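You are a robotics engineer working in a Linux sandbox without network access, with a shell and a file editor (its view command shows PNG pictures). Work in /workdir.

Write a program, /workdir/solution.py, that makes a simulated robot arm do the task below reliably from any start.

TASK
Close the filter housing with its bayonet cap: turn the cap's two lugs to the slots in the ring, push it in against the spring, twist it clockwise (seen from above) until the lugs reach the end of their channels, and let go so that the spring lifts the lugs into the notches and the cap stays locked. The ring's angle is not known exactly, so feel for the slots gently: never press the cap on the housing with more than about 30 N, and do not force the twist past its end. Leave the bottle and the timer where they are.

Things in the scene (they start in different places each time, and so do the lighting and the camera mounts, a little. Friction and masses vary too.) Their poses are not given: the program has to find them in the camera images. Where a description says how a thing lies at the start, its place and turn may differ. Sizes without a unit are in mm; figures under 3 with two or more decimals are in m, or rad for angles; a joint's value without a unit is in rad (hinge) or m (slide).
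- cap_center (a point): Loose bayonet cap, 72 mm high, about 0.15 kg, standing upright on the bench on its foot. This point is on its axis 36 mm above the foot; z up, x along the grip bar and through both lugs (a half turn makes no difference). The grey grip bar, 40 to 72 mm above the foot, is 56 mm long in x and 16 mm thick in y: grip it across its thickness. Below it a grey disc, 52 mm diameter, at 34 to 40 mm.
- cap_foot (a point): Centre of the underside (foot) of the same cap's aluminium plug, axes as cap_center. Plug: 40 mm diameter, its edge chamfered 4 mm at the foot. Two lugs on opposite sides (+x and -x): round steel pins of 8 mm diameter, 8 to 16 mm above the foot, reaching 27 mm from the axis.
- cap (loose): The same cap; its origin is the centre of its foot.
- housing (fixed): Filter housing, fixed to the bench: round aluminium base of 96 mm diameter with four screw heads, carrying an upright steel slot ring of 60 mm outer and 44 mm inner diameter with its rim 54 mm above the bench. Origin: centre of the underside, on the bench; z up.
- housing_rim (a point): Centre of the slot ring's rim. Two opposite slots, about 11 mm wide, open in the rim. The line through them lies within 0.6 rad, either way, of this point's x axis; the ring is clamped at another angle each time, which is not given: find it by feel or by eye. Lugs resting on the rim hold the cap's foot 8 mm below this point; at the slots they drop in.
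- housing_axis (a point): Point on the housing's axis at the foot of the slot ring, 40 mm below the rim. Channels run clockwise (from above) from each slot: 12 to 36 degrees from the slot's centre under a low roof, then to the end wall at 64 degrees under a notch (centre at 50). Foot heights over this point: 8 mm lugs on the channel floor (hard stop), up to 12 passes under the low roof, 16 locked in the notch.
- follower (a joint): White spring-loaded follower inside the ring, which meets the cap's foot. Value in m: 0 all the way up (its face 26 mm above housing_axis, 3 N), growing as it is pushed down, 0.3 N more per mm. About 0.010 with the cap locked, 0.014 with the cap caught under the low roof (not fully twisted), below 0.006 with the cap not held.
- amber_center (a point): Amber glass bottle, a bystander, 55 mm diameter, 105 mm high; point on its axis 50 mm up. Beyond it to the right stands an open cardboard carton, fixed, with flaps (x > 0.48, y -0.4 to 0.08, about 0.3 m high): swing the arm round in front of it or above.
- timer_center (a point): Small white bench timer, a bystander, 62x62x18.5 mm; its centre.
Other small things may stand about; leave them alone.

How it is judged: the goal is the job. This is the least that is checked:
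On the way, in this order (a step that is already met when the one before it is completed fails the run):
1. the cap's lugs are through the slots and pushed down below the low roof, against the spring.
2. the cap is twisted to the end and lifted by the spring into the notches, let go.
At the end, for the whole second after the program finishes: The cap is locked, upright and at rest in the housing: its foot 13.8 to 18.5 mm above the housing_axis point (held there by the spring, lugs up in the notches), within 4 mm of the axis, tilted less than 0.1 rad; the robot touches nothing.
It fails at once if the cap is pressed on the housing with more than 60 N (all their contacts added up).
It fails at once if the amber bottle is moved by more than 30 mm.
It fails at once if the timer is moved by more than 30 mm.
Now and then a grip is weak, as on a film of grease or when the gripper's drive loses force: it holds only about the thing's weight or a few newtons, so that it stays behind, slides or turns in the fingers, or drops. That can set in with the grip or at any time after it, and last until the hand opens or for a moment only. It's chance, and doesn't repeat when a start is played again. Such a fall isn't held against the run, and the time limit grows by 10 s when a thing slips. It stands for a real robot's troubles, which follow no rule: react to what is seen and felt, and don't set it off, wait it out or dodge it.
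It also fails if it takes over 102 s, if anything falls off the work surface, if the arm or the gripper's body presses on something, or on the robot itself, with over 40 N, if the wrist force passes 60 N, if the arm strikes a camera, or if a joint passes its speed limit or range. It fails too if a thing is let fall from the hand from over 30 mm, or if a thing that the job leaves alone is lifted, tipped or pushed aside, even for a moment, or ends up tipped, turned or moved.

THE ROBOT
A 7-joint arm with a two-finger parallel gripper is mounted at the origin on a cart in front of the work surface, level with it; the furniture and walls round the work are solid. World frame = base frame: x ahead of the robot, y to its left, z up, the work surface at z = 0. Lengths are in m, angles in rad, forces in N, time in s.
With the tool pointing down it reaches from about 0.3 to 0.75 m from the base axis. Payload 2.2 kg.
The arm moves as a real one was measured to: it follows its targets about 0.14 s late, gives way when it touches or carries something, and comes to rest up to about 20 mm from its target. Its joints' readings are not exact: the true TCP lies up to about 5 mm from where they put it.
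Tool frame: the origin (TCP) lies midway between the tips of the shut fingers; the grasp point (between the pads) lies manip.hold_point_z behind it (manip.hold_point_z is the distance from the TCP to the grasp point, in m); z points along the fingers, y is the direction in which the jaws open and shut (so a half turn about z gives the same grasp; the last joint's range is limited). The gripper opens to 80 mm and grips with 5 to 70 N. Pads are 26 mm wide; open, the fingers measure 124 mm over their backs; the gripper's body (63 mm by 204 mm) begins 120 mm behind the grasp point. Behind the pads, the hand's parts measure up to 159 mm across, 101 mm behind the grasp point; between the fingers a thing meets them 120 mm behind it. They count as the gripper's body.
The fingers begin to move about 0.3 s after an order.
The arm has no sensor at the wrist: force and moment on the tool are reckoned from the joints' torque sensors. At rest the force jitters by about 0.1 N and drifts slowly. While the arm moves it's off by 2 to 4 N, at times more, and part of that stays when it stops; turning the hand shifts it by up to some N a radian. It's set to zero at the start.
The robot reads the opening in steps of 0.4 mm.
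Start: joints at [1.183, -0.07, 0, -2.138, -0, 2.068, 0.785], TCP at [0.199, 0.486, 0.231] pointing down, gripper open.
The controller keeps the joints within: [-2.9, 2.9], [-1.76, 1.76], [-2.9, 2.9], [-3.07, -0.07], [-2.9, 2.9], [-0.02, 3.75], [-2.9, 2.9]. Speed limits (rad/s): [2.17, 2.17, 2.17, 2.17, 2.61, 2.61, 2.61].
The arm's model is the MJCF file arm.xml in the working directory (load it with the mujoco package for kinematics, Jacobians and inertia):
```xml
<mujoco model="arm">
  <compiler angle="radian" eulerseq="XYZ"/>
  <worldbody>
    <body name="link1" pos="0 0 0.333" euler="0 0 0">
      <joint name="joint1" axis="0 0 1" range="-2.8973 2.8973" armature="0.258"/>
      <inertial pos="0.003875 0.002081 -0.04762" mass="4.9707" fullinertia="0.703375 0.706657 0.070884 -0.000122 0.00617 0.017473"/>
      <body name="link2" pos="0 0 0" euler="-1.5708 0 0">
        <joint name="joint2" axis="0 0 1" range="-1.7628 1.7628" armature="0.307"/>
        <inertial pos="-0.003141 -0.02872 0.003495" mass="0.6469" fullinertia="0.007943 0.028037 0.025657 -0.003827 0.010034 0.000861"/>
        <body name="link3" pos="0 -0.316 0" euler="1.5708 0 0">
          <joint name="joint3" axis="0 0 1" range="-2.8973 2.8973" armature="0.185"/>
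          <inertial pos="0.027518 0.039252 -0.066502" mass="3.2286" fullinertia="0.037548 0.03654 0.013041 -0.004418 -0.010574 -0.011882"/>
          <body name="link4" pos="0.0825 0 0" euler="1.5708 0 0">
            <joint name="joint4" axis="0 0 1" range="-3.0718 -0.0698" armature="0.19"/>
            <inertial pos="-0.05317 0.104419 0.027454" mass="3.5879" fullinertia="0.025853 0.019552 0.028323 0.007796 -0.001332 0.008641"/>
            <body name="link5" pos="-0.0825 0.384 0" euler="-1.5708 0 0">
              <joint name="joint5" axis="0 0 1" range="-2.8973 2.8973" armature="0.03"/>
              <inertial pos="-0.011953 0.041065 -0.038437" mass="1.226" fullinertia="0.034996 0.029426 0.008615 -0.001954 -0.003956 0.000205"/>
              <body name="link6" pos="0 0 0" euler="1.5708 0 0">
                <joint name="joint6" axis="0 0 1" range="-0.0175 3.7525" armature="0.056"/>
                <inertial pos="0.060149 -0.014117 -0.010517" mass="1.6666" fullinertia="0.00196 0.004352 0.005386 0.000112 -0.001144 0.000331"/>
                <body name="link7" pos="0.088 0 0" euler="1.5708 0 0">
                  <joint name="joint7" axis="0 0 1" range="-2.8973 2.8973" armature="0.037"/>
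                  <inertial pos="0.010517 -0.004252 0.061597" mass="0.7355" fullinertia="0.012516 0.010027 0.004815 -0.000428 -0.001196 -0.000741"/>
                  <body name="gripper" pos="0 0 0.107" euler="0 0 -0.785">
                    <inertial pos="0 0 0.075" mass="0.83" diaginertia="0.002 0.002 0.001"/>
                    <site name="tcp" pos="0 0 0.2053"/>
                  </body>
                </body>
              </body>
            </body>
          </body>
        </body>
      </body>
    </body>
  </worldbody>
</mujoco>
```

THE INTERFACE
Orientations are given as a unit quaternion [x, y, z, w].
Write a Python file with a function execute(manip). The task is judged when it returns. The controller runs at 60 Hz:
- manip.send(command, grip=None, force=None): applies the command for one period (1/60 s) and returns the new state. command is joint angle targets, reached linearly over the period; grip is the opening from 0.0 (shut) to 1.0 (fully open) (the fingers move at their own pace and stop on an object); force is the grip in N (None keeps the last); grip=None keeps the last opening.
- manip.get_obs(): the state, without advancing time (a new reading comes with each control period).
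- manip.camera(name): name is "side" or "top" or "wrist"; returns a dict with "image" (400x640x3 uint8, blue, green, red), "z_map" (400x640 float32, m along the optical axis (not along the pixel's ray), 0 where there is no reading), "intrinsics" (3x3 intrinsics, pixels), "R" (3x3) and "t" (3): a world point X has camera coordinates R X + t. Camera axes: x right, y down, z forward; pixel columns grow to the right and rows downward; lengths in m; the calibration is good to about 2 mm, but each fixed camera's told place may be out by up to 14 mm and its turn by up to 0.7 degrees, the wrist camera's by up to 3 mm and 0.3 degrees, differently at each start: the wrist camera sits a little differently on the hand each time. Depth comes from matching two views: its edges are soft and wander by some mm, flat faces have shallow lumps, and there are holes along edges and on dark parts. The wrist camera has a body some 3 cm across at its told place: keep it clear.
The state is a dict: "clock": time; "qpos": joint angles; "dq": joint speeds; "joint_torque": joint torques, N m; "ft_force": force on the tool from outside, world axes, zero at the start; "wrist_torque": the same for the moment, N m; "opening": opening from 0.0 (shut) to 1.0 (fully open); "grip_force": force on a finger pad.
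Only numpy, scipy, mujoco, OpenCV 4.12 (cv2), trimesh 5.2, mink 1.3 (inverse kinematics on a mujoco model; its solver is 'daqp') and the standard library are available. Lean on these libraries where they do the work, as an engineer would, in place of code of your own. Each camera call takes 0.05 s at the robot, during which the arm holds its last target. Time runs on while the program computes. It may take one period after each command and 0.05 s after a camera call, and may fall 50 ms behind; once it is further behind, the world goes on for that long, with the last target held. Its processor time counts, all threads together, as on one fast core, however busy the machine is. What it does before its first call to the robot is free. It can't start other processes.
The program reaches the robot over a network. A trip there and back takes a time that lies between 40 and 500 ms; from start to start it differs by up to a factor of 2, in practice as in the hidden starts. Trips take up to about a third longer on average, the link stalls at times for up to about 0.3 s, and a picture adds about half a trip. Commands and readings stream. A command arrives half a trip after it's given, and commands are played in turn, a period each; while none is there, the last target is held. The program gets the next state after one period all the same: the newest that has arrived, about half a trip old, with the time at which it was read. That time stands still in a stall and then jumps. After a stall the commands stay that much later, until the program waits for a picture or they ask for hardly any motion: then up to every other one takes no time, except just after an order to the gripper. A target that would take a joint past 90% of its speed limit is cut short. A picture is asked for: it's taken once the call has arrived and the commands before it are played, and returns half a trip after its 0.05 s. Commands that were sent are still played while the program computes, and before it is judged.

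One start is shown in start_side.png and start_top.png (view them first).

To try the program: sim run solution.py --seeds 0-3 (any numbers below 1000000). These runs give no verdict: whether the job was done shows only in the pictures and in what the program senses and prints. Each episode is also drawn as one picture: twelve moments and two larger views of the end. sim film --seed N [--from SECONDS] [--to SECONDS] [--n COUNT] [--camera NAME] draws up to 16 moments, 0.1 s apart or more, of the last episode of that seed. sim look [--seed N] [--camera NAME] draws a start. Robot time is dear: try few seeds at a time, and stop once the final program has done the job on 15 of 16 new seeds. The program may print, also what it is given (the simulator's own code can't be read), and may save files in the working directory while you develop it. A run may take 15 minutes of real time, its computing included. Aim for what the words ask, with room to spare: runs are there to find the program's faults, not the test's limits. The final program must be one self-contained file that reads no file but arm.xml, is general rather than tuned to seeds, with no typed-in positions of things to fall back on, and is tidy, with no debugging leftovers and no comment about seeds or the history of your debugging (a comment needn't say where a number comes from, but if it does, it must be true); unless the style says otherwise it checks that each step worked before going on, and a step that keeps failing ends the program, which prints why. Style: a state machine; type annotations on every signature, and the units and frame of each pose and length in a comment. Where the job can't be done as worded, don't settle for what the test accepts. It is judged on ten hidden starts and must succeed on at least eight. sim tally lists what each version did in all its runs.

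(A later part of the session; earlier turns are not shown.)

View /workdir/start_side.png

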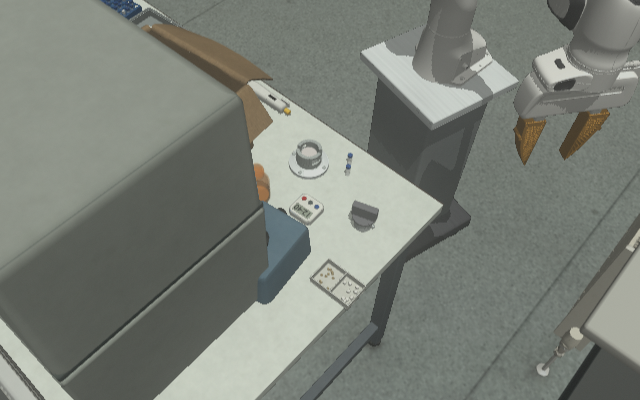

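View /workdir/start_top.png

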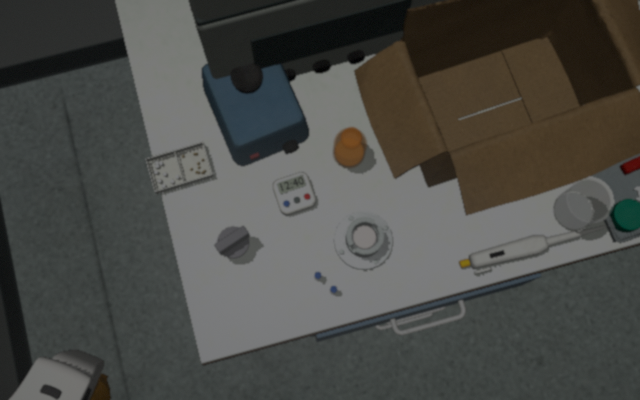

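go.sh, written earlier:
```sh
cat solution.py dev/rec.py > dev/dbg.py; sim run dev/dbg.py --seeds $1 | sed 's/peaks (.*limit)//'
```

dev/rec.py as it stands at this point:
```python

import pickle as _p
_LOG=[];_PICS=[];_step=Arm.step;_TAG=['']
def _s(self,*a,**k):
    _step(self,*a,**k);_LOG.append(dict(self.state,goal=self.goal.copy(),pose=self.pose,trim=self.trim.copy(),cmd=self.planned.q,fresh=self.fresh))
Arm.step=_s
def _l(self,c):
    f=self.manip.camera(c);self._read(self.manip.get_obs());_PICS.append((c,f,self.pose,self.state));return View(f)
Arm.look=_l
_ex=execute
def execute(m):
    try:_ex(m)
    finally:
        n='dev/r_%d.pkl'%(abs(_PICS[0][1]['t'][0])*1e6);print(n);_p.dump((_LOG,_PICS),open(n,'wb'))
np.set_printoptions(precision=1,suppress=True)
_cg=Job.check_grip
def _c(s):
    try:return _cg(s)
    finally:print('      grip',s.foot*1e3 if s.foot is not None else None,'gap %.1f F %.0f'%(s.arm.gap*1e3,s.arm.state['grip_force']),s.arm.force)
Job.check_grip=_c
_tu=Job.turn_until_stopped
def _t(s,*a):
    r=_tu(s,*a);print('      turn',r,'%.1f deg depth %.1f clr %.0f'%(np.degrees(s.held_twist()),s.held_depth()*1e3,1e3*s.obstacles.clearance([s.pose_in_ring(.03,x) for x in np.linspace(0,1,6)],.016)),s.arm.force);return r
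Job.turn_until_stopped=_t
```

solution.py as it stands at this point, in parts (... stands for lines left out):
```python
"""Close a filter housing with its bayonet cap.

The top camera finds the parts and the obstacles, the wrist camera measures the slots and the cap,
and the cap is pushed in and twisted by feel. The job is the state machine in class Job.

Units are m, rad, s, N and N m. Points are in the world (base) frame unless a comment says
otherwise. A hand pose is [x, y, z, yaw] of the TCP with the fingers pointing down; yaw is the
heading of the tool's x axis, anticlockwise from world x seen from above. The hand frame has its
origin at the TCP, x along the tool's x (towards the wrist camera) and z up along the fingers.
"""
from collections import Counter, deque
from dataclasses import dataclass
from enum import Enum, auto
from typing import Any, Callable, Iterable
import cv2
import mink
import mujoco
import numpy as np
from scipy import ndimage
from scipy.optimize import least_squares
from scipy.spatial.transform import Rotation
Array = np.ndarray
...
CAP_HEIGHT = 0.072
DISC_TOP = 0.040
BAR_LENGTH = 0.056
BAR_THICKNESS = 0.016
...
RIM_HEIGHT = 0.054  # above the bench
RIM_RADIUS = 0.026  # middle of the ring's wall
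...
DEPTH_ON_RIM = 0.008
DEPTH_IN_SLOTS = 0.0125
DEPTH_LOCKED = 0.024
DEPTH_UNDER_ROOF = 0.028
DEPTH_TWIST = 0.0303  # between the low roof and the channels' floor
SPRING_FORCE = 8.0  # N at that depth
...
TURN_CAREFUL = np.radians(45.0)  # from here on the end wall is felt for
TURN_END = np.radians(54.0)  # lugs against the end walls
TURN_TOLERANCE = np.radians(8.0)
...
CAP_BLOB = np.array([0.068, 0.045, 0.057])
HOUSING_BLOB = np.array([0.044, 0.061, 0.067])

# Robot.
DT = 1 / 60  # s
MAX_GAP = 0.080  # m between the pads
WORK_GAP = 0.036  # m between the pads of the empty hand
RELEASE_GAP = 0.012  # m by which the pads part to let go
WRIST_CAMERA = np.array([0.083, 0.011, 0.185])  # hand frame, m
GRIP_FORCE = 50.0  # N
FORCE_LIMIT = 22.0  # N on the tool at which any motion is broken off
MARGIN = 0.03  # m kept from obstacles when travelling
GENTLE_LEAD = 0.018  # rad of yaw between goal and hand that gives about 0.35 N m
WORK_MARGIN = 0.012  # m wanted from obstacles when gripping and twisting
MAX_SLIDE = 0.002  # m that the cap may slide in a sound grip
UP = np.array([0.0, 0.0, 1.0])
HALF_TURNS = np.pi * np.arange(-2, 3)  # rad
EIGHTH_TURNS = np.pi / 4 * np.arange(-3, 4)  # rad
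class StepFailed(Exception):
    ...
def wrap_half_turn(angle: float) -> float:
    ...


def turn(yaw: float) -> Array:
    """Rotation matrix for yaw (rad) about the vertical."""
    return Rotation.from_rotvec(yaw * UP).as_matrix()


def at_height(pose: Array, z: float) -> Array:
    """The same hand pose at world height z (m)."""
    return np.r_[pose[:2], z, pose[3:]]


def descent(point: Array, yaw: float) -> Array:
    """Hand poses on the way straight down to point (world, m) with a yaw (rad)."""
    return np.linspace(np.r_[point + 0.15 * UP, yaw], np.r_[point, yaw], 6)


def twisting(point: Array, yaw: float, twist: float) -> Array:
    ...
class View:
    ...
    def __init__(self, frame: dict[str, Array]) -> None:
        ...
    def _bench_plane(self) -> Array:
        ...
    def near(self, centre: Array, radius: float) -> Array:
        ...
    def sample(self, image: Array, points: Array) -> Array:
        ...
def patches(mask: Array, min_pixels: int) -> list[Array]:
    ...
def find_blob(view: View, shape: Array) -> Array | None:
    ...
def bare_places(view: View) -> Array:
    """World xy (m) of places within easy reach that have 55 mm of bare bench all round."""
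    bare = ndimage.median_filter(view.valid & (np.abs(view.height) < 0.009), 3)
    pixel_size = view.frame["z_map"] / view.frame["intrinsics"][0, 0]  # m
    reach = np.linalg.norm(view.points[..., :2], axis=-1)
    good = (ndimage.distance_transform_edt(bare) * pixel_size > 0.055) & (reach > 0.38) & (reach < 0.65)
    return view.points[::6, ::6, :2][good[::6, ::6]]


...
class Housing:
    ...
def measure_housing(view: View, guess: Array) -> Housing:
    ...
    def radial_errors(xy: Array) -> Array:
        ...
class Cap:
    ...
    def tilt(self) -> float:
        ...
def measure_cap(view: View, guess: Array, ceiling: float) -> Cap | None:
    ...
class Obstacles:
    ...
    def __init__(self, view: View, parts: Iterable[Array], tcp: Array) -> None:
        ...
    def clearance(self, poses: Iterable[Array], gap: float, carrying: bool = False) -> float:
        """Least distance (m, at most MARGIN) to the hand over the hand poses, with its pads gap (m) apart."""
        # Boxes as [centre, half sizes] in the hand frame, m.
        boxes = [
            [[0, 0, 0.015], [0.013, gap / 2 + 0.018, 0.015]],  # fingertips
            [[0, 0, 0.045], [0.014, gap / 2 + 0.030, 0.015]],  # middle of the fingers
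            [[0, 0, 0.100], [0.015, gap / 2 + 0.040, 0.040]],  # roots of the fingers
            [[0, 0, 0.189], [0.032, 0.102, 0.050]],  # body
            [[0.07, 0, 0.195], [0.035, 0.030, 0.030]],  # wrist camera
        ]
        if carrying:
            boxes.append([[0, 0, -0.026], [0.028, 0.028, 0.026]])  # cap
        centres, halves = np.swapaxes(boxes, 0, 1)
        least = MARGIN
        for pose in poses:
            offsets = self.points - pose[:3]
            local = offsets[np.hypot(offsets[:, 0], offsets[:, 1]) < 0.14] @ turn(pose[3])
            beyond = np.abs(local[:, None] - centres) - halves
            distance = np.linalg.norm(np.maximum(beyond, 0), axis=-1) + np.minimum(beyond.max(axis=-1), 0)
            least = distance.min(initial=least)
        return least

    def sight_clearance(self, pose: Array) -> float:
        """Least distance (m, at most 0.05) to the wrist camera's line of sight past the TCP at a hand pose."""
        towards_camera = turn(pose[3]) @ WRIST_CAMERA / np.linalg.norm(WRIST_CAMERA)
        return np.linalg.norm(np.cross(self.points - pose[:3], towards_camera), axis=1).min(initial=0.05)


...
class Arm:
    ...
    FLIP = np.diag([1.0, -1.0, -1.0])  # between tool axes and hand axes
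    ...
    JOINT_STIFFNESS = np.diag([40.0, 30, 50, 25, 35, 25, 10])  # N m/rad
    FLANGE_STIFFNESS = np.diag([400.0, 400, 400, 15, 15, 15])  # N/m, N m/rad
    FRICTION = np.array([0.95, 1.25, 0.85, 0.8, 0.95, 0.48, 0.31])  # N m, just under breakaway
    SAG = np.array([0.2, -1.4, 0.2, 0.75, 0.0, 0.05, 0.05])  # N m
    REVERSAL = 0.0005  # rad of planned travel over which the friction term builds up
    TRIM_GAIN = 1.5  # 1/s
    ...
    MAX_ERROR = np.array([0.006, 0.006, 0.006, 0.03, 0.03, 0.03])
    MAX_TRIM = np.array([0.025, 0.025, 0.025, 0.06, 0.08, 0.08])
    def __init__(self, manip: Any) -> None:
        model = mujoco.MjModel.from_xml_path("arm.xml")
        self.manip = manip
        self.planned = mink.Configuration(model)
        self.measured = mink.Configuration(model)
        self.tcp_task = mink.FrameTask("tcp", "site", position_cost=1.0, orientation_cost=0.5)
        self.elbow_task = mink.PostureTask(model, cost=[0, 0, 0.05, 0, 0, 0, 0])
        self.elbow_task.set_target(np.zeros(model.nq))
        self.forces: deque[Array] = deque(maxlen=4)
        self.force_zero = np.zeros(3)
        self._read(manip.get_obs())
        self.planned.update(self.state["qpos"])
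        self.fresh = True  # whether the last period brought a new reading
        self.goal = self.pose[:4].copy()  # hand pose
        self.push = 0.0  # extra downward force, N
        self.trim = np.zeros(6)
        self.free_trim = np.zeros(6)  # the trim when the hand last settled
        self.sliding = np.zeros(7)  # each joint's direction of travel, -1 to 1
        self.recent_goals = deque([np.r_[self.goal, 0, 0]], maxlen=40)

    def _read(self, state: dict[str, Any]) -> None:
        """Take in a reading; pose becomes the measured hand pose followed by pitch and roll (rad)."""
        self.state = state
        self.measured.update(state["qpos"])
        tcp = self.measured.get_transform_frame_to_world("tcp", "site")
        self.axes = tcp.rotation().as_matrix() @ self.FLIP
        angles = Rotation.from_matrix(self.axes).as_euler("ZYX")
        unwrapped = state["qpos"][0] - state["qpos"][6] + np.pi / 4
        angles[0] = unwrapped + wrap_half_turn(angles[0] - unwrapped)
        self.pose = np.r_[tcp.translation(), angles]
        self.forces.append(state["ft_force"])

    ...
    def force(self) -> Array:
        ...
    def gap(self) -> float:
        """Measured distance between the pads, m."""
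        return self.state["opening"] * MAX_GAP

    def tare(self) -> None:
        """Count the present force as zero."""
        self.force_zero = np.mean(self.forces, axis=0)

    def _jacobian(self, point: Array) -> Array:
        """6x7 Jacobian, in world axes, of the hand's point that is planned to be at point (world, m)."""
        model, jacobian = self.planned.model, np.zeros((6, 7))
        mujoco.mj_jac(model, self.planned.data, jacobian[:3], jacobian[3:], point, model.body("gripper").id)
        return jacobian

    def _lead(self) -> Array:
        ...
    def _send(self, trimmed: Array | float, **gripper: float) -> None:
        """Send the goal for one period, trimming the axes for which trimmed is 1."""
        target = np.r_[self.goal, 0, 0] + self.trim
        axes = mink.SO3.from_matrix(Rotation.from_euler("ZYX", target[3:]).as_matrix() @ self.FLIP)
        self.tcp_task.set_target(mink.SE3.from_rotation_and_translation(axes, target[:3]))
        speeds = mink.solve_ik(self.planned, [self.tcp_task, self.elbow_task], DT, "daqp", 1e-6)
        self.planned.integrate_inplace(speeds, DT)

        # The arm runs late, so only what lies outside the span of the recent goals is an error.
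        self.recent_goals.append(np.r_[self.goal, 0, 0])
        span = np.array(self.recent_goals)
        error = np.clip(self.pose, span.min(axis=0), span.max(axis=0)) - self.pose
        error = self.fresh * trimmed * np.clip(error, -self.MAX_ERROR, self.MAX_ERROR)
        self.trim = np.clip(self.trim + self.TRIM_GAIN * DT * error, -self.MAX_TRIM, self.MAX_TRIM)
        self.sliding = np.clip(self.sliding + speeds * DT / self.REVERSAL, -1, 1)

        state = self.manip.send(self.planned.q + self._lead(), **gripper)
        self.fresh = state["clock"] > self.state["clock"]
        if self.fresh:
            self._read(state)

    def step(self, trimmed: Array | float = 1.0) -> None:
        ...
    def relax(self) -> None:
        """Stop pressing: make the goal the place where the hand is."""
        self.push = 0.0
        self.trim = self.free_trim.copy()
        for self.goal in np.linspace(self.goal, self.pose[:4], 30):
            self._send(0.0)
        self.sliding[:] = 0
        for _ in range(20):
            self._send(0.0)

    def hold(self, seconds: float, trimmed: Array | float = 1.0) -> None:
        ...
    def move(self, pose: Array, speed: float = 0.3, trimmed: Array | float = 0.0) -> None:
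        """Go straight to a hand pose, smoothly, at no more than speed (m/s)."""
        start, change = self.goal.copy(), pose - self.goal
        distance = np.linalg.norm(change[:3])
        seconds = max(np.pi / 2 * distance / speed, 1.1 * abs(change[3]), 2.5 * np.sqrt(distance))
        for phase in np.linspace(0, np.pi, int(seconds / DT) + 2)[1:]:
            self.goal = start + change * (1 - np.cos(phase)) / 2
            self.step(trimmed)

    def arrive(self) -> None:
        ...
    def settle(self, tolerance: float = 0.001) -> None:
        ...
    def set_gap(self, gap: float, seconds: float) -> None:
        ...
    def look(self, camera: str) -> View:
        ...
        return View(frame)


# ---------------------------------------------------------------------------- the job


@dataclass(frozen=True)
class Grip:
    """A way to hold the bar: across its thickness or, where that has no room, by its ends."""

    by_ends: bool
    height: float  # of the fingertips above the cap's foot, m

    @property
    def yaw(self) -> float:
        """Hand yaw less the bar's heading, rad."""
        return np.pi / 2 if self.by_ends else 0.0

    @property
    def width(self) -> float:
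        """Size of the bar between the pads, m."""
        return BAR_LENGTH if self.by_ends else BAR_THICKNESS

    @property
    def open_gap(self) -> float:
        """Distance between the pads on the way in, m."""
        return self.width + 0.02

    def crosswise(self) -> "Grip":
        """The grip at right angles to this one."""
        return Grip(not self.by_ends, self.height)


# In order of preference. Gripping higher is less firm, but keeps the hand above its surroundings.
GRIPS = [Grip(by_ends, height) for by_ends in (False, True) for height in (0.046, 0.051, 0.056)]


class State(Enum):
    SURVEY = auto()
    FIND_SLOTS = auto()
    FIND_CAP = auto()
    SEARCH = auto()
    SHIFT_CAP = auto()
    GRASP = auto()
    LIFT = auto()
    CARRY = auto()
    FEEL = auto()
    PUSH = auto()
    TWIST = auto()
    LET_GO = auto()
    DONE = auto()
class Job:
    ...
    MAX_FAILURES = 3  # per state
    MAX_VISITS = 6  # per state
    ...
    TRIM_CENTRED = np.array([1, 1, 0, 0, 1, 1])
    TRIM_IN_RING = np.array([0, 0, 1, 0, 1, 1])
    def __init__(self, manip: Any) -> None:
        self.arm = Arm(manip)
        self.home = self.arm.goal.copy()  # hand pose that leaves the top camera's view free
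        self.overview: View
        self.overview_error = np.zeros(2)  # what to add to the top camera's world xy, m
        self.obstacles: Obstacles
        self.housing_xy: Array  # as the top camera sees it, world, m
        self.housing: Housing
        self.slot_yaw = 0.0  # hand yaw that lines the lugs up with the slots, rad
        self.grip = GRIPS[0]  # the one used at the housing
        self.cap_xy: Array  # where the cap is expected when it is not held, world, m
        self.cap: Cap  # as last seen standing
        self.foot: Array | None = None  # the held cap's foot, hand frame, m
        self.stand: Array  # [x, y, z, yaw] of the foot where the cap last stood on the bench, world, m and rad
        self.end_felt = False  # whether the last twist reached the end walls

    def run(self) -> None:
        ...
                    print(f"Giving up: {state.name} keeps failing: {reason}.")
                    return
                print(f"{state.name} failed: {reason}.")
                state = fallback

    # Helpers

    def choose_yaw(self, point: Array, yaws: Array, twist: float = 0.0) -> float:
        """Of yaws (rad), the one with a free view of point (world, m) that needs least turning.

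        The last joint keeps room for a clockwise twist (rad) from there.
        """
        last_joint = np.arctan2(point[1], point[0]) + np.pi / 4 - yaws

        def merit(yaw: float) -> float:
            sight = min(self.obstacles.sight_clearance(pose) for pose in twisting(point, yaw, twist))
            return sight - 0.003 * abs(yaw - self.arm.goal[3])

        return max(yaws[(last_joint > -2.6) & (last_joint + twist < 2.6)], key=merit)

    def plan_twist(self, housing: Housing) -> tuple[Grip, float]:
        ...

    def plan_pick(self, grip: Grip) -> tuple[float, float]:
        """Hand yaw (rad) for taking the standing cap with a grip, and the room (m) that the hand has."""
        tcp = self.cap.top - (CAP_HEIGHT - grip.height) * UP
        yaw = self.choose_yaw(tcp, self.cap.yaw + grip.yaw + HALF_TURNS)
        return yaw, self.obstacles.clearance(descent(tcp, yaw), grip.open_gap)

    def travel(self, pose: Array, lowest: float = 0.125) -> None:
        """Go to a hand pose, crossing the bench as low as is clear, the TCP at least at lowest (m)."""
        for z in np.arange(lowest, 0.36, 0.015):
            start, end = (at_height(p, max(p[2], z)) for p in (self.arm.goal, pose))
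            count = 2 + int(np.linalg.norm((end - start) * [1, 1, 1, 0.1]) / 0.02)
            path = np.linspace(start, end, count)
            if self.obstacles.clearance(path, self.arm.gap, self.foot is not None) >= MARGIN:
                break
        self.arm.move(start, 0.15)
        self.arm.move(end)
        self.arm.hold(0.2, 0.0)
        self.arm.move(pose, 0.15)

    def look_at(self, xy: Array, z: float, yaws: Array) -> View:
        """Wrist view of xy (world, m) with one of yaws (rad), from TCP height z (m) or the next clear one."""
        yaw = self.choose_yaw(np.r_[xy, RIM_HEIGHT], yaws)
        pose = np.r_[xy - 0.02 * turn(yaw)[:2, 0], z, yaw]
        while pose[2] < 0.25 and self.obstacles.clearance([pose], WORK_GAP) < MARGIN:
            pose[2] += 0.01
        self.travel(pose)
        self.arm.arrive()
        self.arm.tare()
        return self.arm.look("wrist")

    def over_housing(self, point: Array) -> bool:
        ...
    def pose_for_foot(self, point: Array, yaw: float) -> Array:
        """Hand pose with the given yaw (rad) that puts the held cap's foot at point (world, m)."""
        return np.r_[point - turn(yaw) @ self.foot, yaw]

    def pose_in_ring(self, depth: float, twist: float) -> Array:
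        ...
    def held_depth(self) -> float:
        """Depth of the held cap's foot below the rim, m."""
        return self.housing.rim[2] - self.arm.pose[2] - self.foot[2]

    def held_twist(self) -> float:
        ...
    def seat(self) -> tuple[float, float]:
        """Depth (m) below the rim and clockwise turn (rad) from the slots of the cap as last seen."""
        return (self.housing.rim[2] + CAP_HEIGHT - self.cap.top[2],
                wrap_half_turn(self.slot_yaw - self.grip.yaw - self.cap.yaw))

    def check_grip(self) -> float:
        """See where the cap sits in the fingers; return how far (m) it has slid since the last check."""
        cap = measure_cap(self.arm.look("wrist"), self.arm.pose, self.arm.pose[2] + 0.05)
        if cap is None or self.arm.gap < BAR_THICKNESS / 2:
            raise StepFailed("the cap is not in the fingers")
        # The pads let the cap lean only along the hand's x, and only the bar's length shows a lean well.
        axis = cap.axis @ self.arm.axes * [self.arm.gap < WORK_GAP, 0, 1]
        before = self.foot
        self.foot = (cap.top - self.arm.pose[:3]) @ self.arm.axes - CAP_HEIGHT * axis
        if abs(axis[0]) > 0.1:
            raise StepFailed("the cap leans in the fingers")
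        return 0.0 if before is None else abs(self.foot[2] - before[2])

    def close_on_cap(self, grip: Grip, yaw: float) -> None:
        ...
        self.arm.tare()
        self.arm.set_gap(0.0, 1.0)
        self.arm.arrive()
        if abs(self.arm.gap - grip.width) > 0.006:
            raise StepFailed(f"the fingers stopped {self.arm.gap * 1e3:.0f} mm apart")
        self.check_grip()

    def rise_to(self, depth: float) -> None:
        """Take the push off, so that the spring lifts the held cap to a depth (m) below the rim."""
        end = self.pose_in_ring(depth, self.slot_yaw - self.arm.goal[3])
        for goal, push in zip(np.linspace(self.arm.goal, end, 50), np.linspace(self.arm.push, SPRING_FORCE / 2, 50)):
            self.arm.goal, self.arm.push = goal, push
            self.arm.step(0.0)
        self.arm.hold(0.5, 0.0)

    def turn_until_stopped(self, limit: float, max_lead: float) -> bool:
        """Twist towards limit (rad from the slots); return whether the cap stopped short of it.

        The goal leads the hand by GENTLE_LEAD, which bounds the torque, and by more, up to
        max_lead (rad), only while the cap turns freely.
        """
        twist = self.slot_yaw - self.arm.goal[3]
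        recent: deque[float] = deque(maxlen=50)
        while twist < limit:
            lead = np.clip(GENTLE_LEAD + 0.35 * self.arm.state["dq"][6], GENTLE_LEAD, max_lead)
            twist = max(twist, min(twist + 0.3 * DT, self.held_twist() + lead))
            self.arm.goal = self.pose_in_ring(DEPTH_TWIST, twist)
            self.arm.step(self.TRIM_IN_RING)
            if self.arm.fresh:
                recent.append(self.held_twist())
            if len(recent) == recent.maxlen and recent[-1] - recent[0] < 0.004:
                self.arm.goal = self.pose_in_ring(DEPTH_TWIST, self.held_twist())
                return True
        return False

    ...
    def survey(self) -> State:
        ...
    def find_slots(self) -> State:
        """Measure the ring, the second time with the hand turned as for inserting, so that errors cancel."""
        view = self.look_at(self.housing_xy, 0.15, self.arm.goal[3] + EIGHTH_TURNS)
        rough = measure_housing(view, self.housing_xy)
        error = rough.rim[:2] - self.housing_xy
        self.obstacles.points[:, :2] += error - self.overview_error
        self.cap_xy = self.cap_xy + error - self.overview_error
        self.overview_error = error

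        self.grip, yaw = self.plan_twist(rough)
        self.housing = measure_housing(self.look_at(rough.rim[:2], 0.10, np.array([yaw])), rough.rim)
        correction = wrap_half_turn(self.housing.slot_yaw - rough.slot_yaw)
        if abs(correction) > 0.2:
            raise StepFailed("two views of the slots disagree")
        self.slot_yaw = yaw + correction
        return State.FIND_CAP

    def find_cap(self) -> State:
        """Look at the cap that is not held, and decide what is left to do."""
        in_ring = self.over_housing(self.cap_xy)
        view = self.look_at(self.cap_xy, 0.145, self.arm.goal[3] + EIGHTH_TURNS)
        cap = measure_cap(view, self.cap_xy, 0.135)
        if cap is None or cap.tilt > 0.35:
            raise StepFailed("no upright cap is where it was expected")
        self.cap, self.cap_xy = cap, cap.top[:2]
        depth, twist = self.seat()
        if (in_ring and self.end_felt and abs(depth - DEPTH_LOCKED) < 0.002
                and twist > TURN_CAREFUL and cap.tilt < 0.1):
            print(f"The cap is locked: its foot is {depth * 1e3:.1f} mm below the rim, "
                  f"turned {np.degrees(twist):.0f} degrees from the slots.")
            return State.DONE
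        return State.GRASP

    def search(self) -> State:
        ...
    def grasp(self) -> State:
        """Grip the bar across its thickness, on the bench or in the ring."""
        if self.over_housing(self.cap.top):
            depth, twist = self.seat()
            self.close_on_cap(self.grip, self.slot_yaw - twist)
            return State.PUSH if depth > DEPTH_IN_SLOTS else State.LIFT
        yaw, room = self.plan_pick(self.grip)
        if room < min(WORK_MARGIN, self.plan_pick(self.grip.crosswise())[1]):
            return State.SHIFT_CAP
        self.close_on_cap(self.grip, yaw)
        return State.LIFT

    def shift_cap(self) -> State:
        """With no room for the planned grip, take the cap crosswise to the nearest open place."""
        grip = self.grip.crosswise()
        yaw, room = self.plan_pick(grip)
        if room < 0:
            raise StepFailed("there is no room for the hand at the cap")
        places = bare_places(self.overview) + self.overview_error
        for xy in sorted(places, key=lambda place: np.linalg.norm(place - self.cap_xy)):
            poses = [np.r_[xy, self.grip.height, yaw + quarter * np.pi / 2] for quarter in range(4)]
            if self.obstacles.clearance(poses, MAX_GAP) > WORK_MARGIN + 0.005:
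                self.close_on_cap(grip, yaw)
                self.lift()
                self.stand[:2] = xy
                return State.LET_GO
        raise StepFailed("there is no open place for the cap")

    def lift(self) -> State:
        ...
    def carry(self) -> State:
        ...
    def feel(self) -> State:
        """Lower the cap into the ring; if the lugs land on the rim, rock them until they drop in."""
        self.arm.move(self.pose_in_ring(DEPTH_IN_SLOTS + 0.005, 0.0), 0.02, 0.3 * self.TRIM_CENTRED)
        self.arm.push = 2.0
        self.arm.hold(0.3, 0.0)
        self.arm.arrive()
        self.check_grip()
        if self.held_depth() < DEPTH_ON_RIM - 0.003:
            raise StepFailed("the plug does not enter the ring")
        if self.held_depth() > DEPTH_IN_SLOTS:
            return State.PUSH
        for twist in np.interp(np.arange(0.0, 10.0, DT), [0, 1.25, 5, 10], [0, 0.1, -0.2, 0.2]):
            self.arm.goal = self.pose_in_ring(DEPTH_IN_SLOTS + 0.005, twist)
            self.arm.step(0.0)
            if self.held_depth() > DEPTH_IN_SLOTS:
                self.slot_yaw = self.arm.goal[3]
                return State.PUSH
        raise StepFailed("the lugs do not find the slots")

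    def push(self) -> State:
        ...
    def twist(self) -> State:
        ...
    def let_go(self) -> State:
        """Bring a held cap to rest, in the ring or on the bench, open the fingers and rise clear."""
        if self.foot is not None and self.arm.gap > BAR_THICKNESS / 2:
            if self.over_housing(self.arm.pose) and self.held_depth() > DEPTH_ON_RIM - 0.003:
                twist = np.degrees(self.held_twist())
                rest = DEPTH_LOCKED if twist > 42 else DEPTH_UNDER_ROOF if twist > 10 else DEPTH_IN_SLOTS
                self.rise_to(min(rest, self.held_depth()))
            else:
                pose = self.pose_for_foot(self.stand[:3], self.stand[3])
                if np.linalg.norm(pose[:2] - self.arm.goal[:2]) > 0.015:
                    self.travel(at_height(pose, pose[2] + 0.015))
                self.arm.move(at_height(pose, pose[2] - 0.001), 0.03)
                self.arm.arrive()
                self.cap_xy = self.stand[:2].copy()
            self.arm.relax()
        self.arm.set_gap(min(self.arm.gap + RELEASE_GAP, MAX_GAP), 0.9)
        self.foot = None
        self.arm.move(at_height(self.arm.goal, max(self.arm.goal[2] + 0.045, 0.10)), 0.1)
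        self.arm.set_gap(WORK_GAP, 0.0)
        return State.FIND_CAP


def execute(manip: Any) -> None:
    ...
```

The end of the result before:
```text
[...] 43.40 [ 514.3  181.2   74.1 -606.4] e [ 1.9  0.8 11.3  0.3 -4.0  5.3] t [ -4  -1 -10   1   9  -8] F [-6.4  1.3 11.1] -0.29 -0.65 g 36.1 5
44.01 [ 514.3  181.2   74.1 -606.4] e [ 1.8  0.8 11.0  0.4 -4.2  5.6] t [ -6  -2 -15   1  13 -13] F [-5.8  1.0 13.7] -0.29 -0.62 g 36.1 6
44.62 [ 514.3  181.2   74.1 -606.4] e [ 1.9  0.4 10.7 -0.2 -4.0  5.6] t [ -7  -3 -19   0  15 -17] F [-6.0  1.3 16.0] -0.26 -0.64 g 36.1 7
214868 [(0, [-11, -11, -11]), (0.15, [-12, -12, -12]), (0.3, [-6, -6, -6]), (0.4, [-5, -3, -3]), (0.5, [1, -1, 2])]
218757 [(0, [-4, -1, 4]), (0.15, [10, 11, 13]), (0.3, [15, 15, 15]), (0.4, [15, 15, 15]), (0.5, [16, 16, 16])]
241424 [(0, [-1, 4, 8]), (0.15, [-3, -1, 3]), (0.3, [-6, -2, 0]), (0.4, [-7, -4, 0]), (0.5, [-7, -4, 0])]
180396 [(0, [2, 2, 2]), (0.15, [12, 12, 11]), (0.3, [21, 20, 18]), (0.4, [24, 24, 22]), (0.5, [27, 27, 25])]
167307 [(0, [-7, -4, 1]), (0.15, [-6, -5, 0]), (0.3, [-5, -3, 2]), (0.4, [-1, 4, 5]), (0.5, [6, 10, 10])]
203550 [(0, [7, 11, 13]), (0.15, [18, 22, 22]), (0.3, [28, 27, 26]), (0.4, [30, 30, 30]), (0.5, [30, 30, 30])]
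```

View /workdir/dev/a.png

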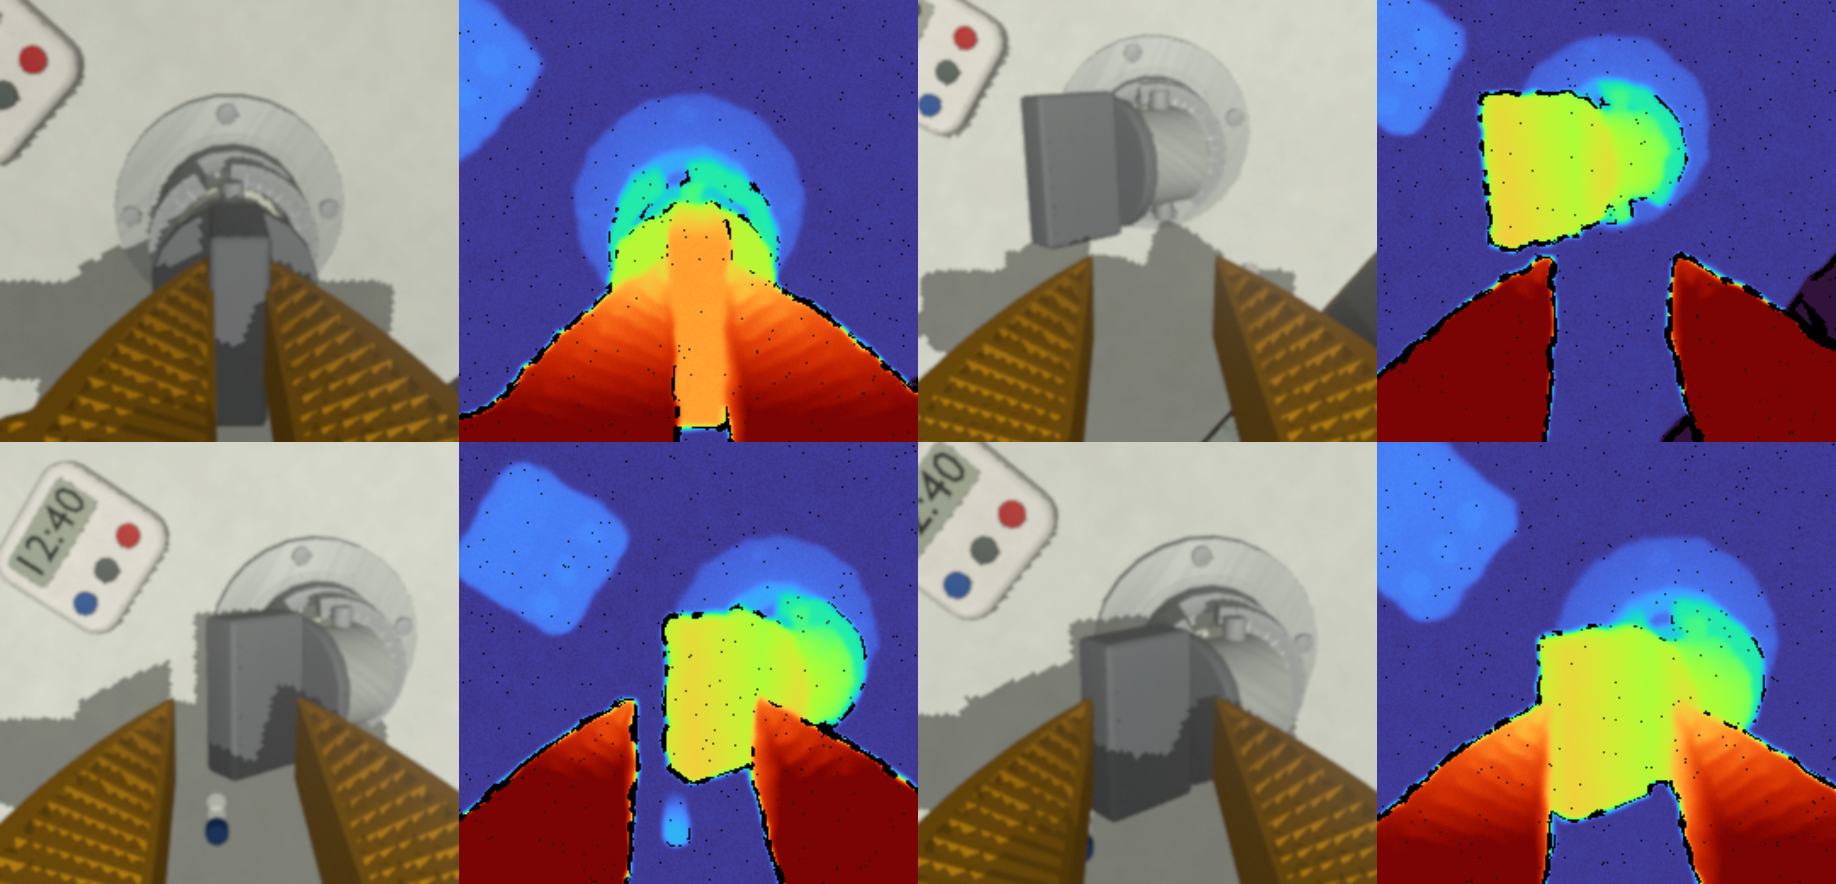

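```bash
cd /workdir; cp solution.py dev/v_ends.py; python - <<'E'
import pickle
import solution
from solution import *
for n in('214868',):
  L,P=pickle.load(open(f'dev/r_{n}.pkl','rb'));v=View(P[0][1]);h=find_blob(v,HOUSING_BLOB);c=find_blob(v,CAP_BLOB);O=Obstacles(v,[h,c],P[0][2])
  H=measure_housing(View(P[1][1]),h);O.points[:,:2]+=H.rim[:2]-h
  W=[]
  for p in P[1:3]:
    w=View(p[1]);W.append(w.points[:230][w.valid[:230]&(w.height[:230]>.143)][::5])
  for pts in(O.points,np.vstack(W)):
   O.points=pts;print()
   for lean in(0,.4,.5,.6,.7):
    solution.turn=lambda y:Rotation.from_euler('ZY',[y,-lean]).as_matrix()
    def sw(g,k,o):
        p=twisting(H.rim+(g-DEPTH_TWIST)*UP,H.slot_yaw+k,TURN_END);p[:,0]-=o*np.cos(p[:,3]);p[:,1]-=o*np.sin(p[:,3]);return p
    print(lean,[[round(1e3*O.clearance(sw(.048,k,o),.026)) for k in(0,np.pi)] for o in(0,.008)])
E
```

```text

0 [[-11, -11], [-12, -12]]
0.4 [[-27, -6], [-27, 1]]
0.5 [[-30, 0], [-28, 6]]
0.6 [[-31, 4], [-32, 11]]
0.7 [[-32, 8], [-32, 12]]

0 [[-15, -15], [-15, -15]]
0.4 [[-25, -3], [-26, 1]]
0.5 [[-31, 1], [-31, 7]]
0.6 [[-32, 8], [-32, 14]]
0.7 [[-32, 15], [-31, 21]]
```

```bash
cd /workdir; python - <<'E'
exec(open('dev/ed.py').read())
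def between(a,b,new):
    global s
    i=s.index(a);j=s.index(b,i);s=s[:i]+new+s[j:]
between('otherwise. A hand pose','"""\nfrom','''otherwise. The hand frame has its origin at the TCP, x along the tool's x (towards the wrist
camera) and z up along the fingers. A hand pose is that frame's [x, y, z, yaw, pitch]: yaw is
anticlockwise from world x seen from above, and pitch is about the jaws' axis, zero with the
fingers pointing down and negative with the hand leaning back, its camera uppermost.
''')
between('def turn(','def at_height','''def turn(yaw: float, pitch: float = 0.0) -> Array:
    """Rotation matrix from the hand frame to the world for a yaw and a pitch (rad)."""
    return Rotation.from_euler("ZY", [yaw, pitch]).as_matrix()


''')
between('def descent(','# ------','')
rep('''  # wrist camera
''','''  # wrist camera
            [[0, 0, 0.310], [0.055, 0.055, 0.075]],  # wrist
''')
rep("local = offsets[np.hypot(offsets[:, 0], offsets[:, 1]) < 0.14] @ turn(pose[3])","local = local[(np.abs(local[:, 0]) < 0.14) & (np.abs(local[:, 1]) < 0.14)]")
rep("offsets = self.points - pose[:3]","local = (self.points - pose[:3]) @ turn(*pose[3:])")
rep("turn(pose[3]) @ WRIST_CAMERA","turn(*pose[3:]) @ WRIST_CAMERA")
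s=s.replace('np.r_[self.goal, 0, 0]','np.r_[self.goal, 0]').replace('self.pose[:4]','self.pose[:5]')
rep('followed by pitch and roll (rad)','followed by its roll (rad)')
rep('''        seconds = max(np.pi / 2 * distance / speed, 1.1 * abs(change[3]), 2.5 * np.sqrt(distance))
''','''        lean = max(abs(start[4]), abs(pose[4]))  # turning a leaning hand swings the whole arm
        seconds = max(np.pi / 2 * distance / speed, 2.5 * np.sqrt(distance),
                      (1.1 + 1.5 * lean) * abs(change[3]), 2.5 * abs(change[4]))
''')
between('        target = np.r_[self.goal, 0] + self.trim','\n        # The arm runs late','''        speeds = self._solve(self.planned, np.r_[self.goal, 0] + self.trim)
''')
rep('''    def _jacobian(''','''    def _solve(self, joints: mink.Configuration, target: Array) -> Array:
        """Take joints one step towards target (hand pose and roll); return their speeds (rad/s)."""
        axes = mink.SO3.from_matrix(Rotation.from_euler("ZYX", target[3:]).as_matrix() @ self.FLIP)
        self.tcp_task.set_target(mink.SE3.from_rotation_and_translation(axes, target[:3]))
        speeds = mink.solve_ik(joints, [self.tcp_task, self.elbow_task], DT, "daqp", 1e-6)
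        joints.integrate_inplace(speeds, DT)
        return speeds

    def can_reach(self, pose: Array) -> bool:
        """Whether a hand pose can be taken with every joint well inside its range."""
        model, guess = self.planned.model, self.start_joints.copy()
        guess[0] = np.arctan2(pose[1], pose[0])
        guess[6] = guess[0] + np.pi / 4 - pose[3]
        if abs(guess[6]) > 2.6:
            return False
        joints = mink.Configuration(model, guess)
        for _ in range(12):
            if np.abs(self._solve(joints, np.r_[pose, 0])).max() * DT < 0.01:
                return np.abs(joints.q[:, None] - model.jnt_range).min() > 0.2
        return False

    def _jacobian(''')
rep('''        self.planned.update(self.state["qpos"])
''','''        self.start_joints = self.state["qpos"].copy()  # rad
        self.planned.update(self.start_joints)
''')
between('class Grip:','class State','''class Grip:
    """A way to hold the bar."""

    height: float  # of the fingertips above the cap's foot, m
    pitch: float = 0.0  # of the hand, rad
    setback: float = 0.0  # of the fingertips along the bar from the cap's axis, m
    yaw: float = 0.0  # of the hand from the bar's heading, rad
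    width: float = BAR_THICKNESS  # of the bar between the pads, m

    def pose(self, foot: Array, yaw: float) -> Array:
        """Hand pose with a yaw (rad) for an upright cap whose foot is at foot (world, m)."""
        return np.r_[foot + turn(yaw) @ [-self.setback, 0, self.height], yaw, self.pitch]


# Grips across the bar, firmest first. The higher and leaning ones keep the hand off its surroundings.
TWIST_GRIPS = [Grip(0.046), Grip(0.051), Grip(0.056),
               Grip(0.050, -0.2, 0.003), Grip(0.050, -0.4, 0.006), Grip(0.050, -0.6, 0.007)]
# Grips for moving the cap out of a cramped place: across the bar, or by its ends.
SHIFT_GRIPS = [Grip(0.046), Grip(0.044, yaw=np.pi / 2, width=BAR_LENGTH)]


@dataclass
class Plan:
    grip: Grip
    yaw: float  # of the hand, world, rad
    room: float  # least distance from the hand to the obstacles, m


''')
rep('self.grip = GRIPS[0]','self.grip = TWIST_GRIPS[0]')
rep('RELEASE_GAP = ','APPROACH_GAP = 0.020  # m by which the pads are wider than the bar on the way in\nRELEASE_GAP = ')
rep('''    @property
    def tilt(''','''    @property
    def foot(self) -> Array:
        """Centre of the foot if the cap is upright, world, m."""
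        return self.top - CAP_HEIGHT * UP

    @property
    def tilt(''')
between('    def choose_yaw','    def travel','''    def plan(self, grips: Iterable[Grip], foot: Array, heading: float, twist: float = 0.0) -> Plan:
        """The first of grips with room, else the roomiest, to come down and twist (rad) clockwise.

        foot (world, m) and heading (world, rad) are the cap's before the twist.
        """
        plans = []
        for grip in grips:
            gap = grip.width + (RELEASE_GAP if twist else APPROACH_GAP)
            best, best_merit = Plan(grip, heading, -np.inf), -np.inf
            for yaw in heading + grip.yaw + HALF_TURNS:
                sweep = [grip.pose(foot, yaw - part) for part in np.linspace(0, twist, 1 + int(twist / 0.2))]
                if self.arm.can_reach(sweep[0]) and self.arm.can_reach(sweep[-1]):
                    descent = [grip.pose(foot + rise * UP, yaw) for rise in (0.04, 0.08, 0.12)]
                    room = self.obstacles.clearance(sweep + descent, gap)
                    sight = self.obstacles.sight_clearance(sweep[0])
                    merit = room + 0.5 * sight - 0.0015 * abs(yaw - self.arm.goal[3])
                    if merit > best_merit:
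                        best, best_merit = Plan(grip, yaw, room), merit
            if best.room > WORK_MARGIN:
                return best
            plans.append(best)
        return max(plans, key=lambda plan: plan.room)

''')
rep('[1, 1, 1, 0.1]','[1, 1, 1, 0.1, 0.2]')
between('    def look_at','        self.travel(pose)','''    def viewing_yaw(self, xy: Array) -> float:
        """The nearest hand yaw (rad) from which the wrist camera has a free view of xy (world, m)."""
        def merit(pose: Array) -> float:
            return self.obstacles.sight_clearance(pose) - 0.003 * abs(pose[3] - self.arm.goal[3])

        poses = [np.r_[xy, RIM_HEIGHT, yaw, 0] for yaw in self.arm.goal[3] + EIGHTH_TURNS]
        for pose in sorted(poses, key=merit, reverse=True):
            if self.arm.can_reach(pose):
                return pose[3]
        raise StepFailed("the place to look at is out of reach")

    def look_at(self, xy: Array, lowest: float, yaw: float, pitch: float = 0.0) -> View:
        """Wrist view of xy (world, m) with a yaw and pitch (rad), the TCP at lowest (m) or as low as is clear."""
        for z in np.arange(lowest, 0.255, 0.01):
            setback = 0.02 - pitch * (0.02 + 0.35 * z)  # m, to see past the fingertips
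            pose = np.r_[xy - setback * turn(yaw)[:2, 0], z, yaw, pitch]
            if self.obstacles.clearance([pose], WORK_GAP) >= MARGIN:
                break
''')
rep('''        return np.r_[point - turn(yaw) @ self.foot, yaw]''','''        pitch = self.arm.goal[4]
        return np.r_[point - turn(yaw, pitch) @ self.foot, yaw, pitch]''')
rep('- self.arm.pose[2] - self.foot[2]','- self.arm.pose[2] - self.arm.axes[2] @ self.foot')
rep('self.slot_yaw - self.grip.yaw - self.cap.yaw','self.slot_yaw - self.cap.yaw')
between("        # The pads let the cap lean","    def rise_to",'''        # The cap can only lean about the jaws' axis, which shows well only along the bar's length.
        ahead = turn(self.arm.pose[3])[:, 0]
        lean = cap.axis @ ahead if self.arm.gap < WORK_GAP else 0.0
        before = self.foot
        self.foot = (cap.foot - CAP_HEIGHT * lean * ahead - self.arm.pose[:3]) @ self.arm.axes
        if abs(lean) > 0.1:
            raise StepFailed("the cap leans in the fingers")
        return 0.0 if before is None else abs(self.arm.axes[2] @ (self.foot - before))

    def close_on_cap(self, grip: Grip, yaw: float) -> None:
        """Come down on the bar with a hand yaw (rad) and grip it."""
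        self.travel(grip.pose(self.cap.foot + 0.048 * UP, yaw))
        self.arm.set_gap(grip.width + APPROACH_GAP, 0.8 if grip.width > WORK_GAP else 0.0)
        self.arm.arrive()
        cap = measure_cap(self.arm.look("wrist"), self.cap.top, self.cap.height + 0.02)
        if cap is None:
            raise StepFailed("the cap is no longer where it was seen")
        yaw += wrap_half_turn(cap.yaw + grip.yaw - yaw)
        self.cap = cap
        if not self.over_housing(cap.top):
            self.stand = np.r_[cap.foot, yaw]
        self.arm.move(grip.pose(cap.foot, yaw), 0.06, self.TRIM_CENTRED)
        self.arm.settle(0.0015)
        self.arm.tare()
        self.arm.set_gap(0.0, 1.0)
        self.arm.arrive()
        if abs(self.arm.gap - grip.width) > 0.008:
            raise StepFailed(f"the fingers stopped {self.arm.gap * 1e3:.0f} mm apart")
        self.check_grip()

    def rock_into_slots(self) -> None:
        """Turn the lugs to and fro on the rim, lightly pressed, until they drop into the slots."""
        resting, twist = self.held_depth(), 0.0
        swing = 0.12  # rad from the expected slots at which to turn back
        self.arm.push = 4.0
        for _ in range(round(14.0 / DT)):
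            if self.held_depth() > DEPTH_IN_SLOTS:
                self.slot_yaw = self.arm.goal[3]
                return
            sinking = self.held_depth() > resting + 0.0007
            if twist * np.sign(swing) > abs(swing) + (0.15 if sinking else 0.0):
                swing *= -1.7
            twist = np.clip(twist + np.sign(swing) * 0.1 * DT, *self.held_twist() + np.array([-0.05, 0.05]))
            self.arm.goal = self.pose_in_ring(DEPTH_IN_SLOTS + 0.005, twist)
            self.arm.step(0.0)
        raise StepFailed("the lugs do not find the slots")

''')
between('''        if self.held_depth() > DEPTH_IN_SLOTS:
            return State.PUSH''','    def push(','''        if self.held_depth() <= DEPTH_IN_SLOTS:
            self.rock_into_slots()
        return State.PUSH

''')
rep('''            lead = np.clip(GENTLE_LEAD + 0.35 * self.arm.state["dq"][6], GENTLE_LEAD, max_lead)
''','''            speed = (recent[-1] - recent[-6]) / (5 * DT) if len(recent) > 5 else 0.0  # rad/s
            lead = np.clip(GENTLE_LEAD + 0.35 * speed, GENTLE_LEAD, max_lead)
''')
rep('self.look_at(self.housing_xy, 0.15, self.arm.goal[3] + EIGHTH_TURNS)','self.look_at(self.housing_xy, 0.15, self.viewing_yaw(self.housing_xy))')
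between('        self.grip, yaw = self.plan_twist','        correction =','''        plan = self.plan(TWIST_GRIPS, rough.rim - DEPTH_TWIST * UP, rough.slot_yaw, TURN_END)
        if plan.room < -0.005:  # the hand's boxes are a little larger than the hand
            raise StepFailed("there is no room for the hand to twist the cap")
        view = self.look_at(rough.rim[:2], 0.10, plan.yaw, plan.grip.pitch)
        self.housing = measure_housing(view, rough.rim)
''')
rep('self.slot_yaw = yaw + correction','self.grip, self.slot_yaw = plan.grip, plan.yaw + correction')
between('        in_ring = self.over_housing','            print(f"The cap is locked','''        view = self.look_at(self.cap_xy, 0.145, self.viewing_yaw(self.cap_xy))
        cap = measure_cap(view, self.cap_xy, 0.135)
        if cap is None or cap.tilt > 0.3:
            raise StepFailed("no upright cap is where it was expected")
        in_ring = self.over_housing(cap.top)
        if not in_ring and abs(cap.height - CAP_HEIGHT) > 0.005:
            raise StepFailed("the cap is not standing on its foot")
        self.cap, self.cap_xy = cap, cap.top[:2]
        depth, twist = self.seat()
        if (in_ring and self.end_felt and abs(depth - DEPTH_LOCKED) < 0.002
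                and twist > TURN_CAREFUL and cap.tilt < 0.1):
''')
between('        yaw, room = self.plan_pick(self.grip)','                self.lift()','''        plan = self.plan([self.grip], self.cap.foot, self.cap.yaw)
        if plan.room < WORK_MARGIN and plan.room < self.plan(SHIFT_GRIPS, self.cap.foot, self.cap.yaw).room:
            return State.SHIFT_CAP
        if plan.room < 0:
            raise StepFailed("there is no room for the hand at the cap")
        self.close_on_cap(plan.grip, plan.yaw)
        return State.LIFT

    def shift_cap(self) -> State:
        """With no room for the twisting grip, move the cap with another to the nearest open place."""
        plan = self.plan(SHIFT_GRIPS, self.cap.foot, self.cap.yaw)
        if plan.room < 0:
            raise StepFailed("there is no room for the hand at the cap")
        places = bare_places(self.overview) + self.overview_error
        for xy in sorted(places, key=lambda place: np.linalg.norm(place - self.cap_xy)):
            foot = np.r_[xy, self.cap.foot[2]]
            if (self.obstacles.clearance([plan.grip.pose(foot, plan.yaw)], MAX_GAP) > WORK_MARGIN
                    and self.plan([self.grip], foot, self.cap.yaw).room > WORK_MARGIN + 0.005):
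                self.close_on_cap(plan.grip, plan.yaw)
''')
rep('view.points[::6, ::6, :2][good[::6, ::6]]','view.points[::10, ::10, :2][good[::10, ::10]]')
rep('''            if self.over_housing(self.arm.pose) and self.held_depth() > DEPTH_ON_RIM - 0.003:
''','''            # A cap left with its lugs on the rim would topple.
            if self.over_housing(self.arm.pose) and self.held_depth() > DEPTH_IN_SLOTS:
''')
save()
E
sed -i 's/.03,x) for x in np.linspace(0,1,6)/.03,x) for x in np.linspace(0,.95,6)/' dev/rec.py
sh dev/go.sh 103;  cat solution.py dev/rec.py dev/f1.py > dev/dbg.py; sim run dev/dbg.py --seeds 1 | grep -v "grip \["
```

```text
seed 103: ran (7.6 s, 0.33 s of it while the program computed)
  : {'wrist_N': 1.26, 'joint_speed': 0.42}
  printed:
      0.0 s  SURVEY
      0.2 s  FIND_SLOTS
    FIND_SLOTS failed: there is no room for the hand to twist the cap.
      4.0 s  FIND_SLOTS
    FIND_SLOTS failed: there is no room for the hand to twist the cap.
      5.2 s  FIND_SLOTS
    Giving up: FIND_SLOTS keeps failing: there is no room for the hand to twist the cap.
    dev/r_214868.pkl
seed 103 drawn, picture: /workdir/pics/film_47_103.png
1 run
seed 1: ran (49.13 s, 0.16 s of it while the program computed)
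  peaks (forces smoothed over 0.04 s; joint_speed as a share of its limit): {'wrist_N': 9.55, 'joint_speed': 0.54}
  printed:
      0.0 s  SURVEY
      0.3 s  FIND_SLOTS
      6.4 s  FIND_CAP
      8.7 s  GRASP
     14.4 s  LIFT
     15.7 s  CARRY
     21.3 s  FEEL
     28.7 s  PUSH
     30.3 s  TWIST
          turn False 42.3 deg depth 30.2 clr 30 [-0.9  1.   6.5]
          turn True 54.2 deg depth 29.9 clr 30 [-0.9  3.8  7.7]
     42.4 s  LET_GO
     46.2 s  FIND_CAP
    The cap is locked: its foot is 23.5 mm below the rim, turned 54 degrees from the slots.
    dev/r_223554.pkl
seed 1 drawn, picture: /workdir/pics/film_48_1.png
1 run
```

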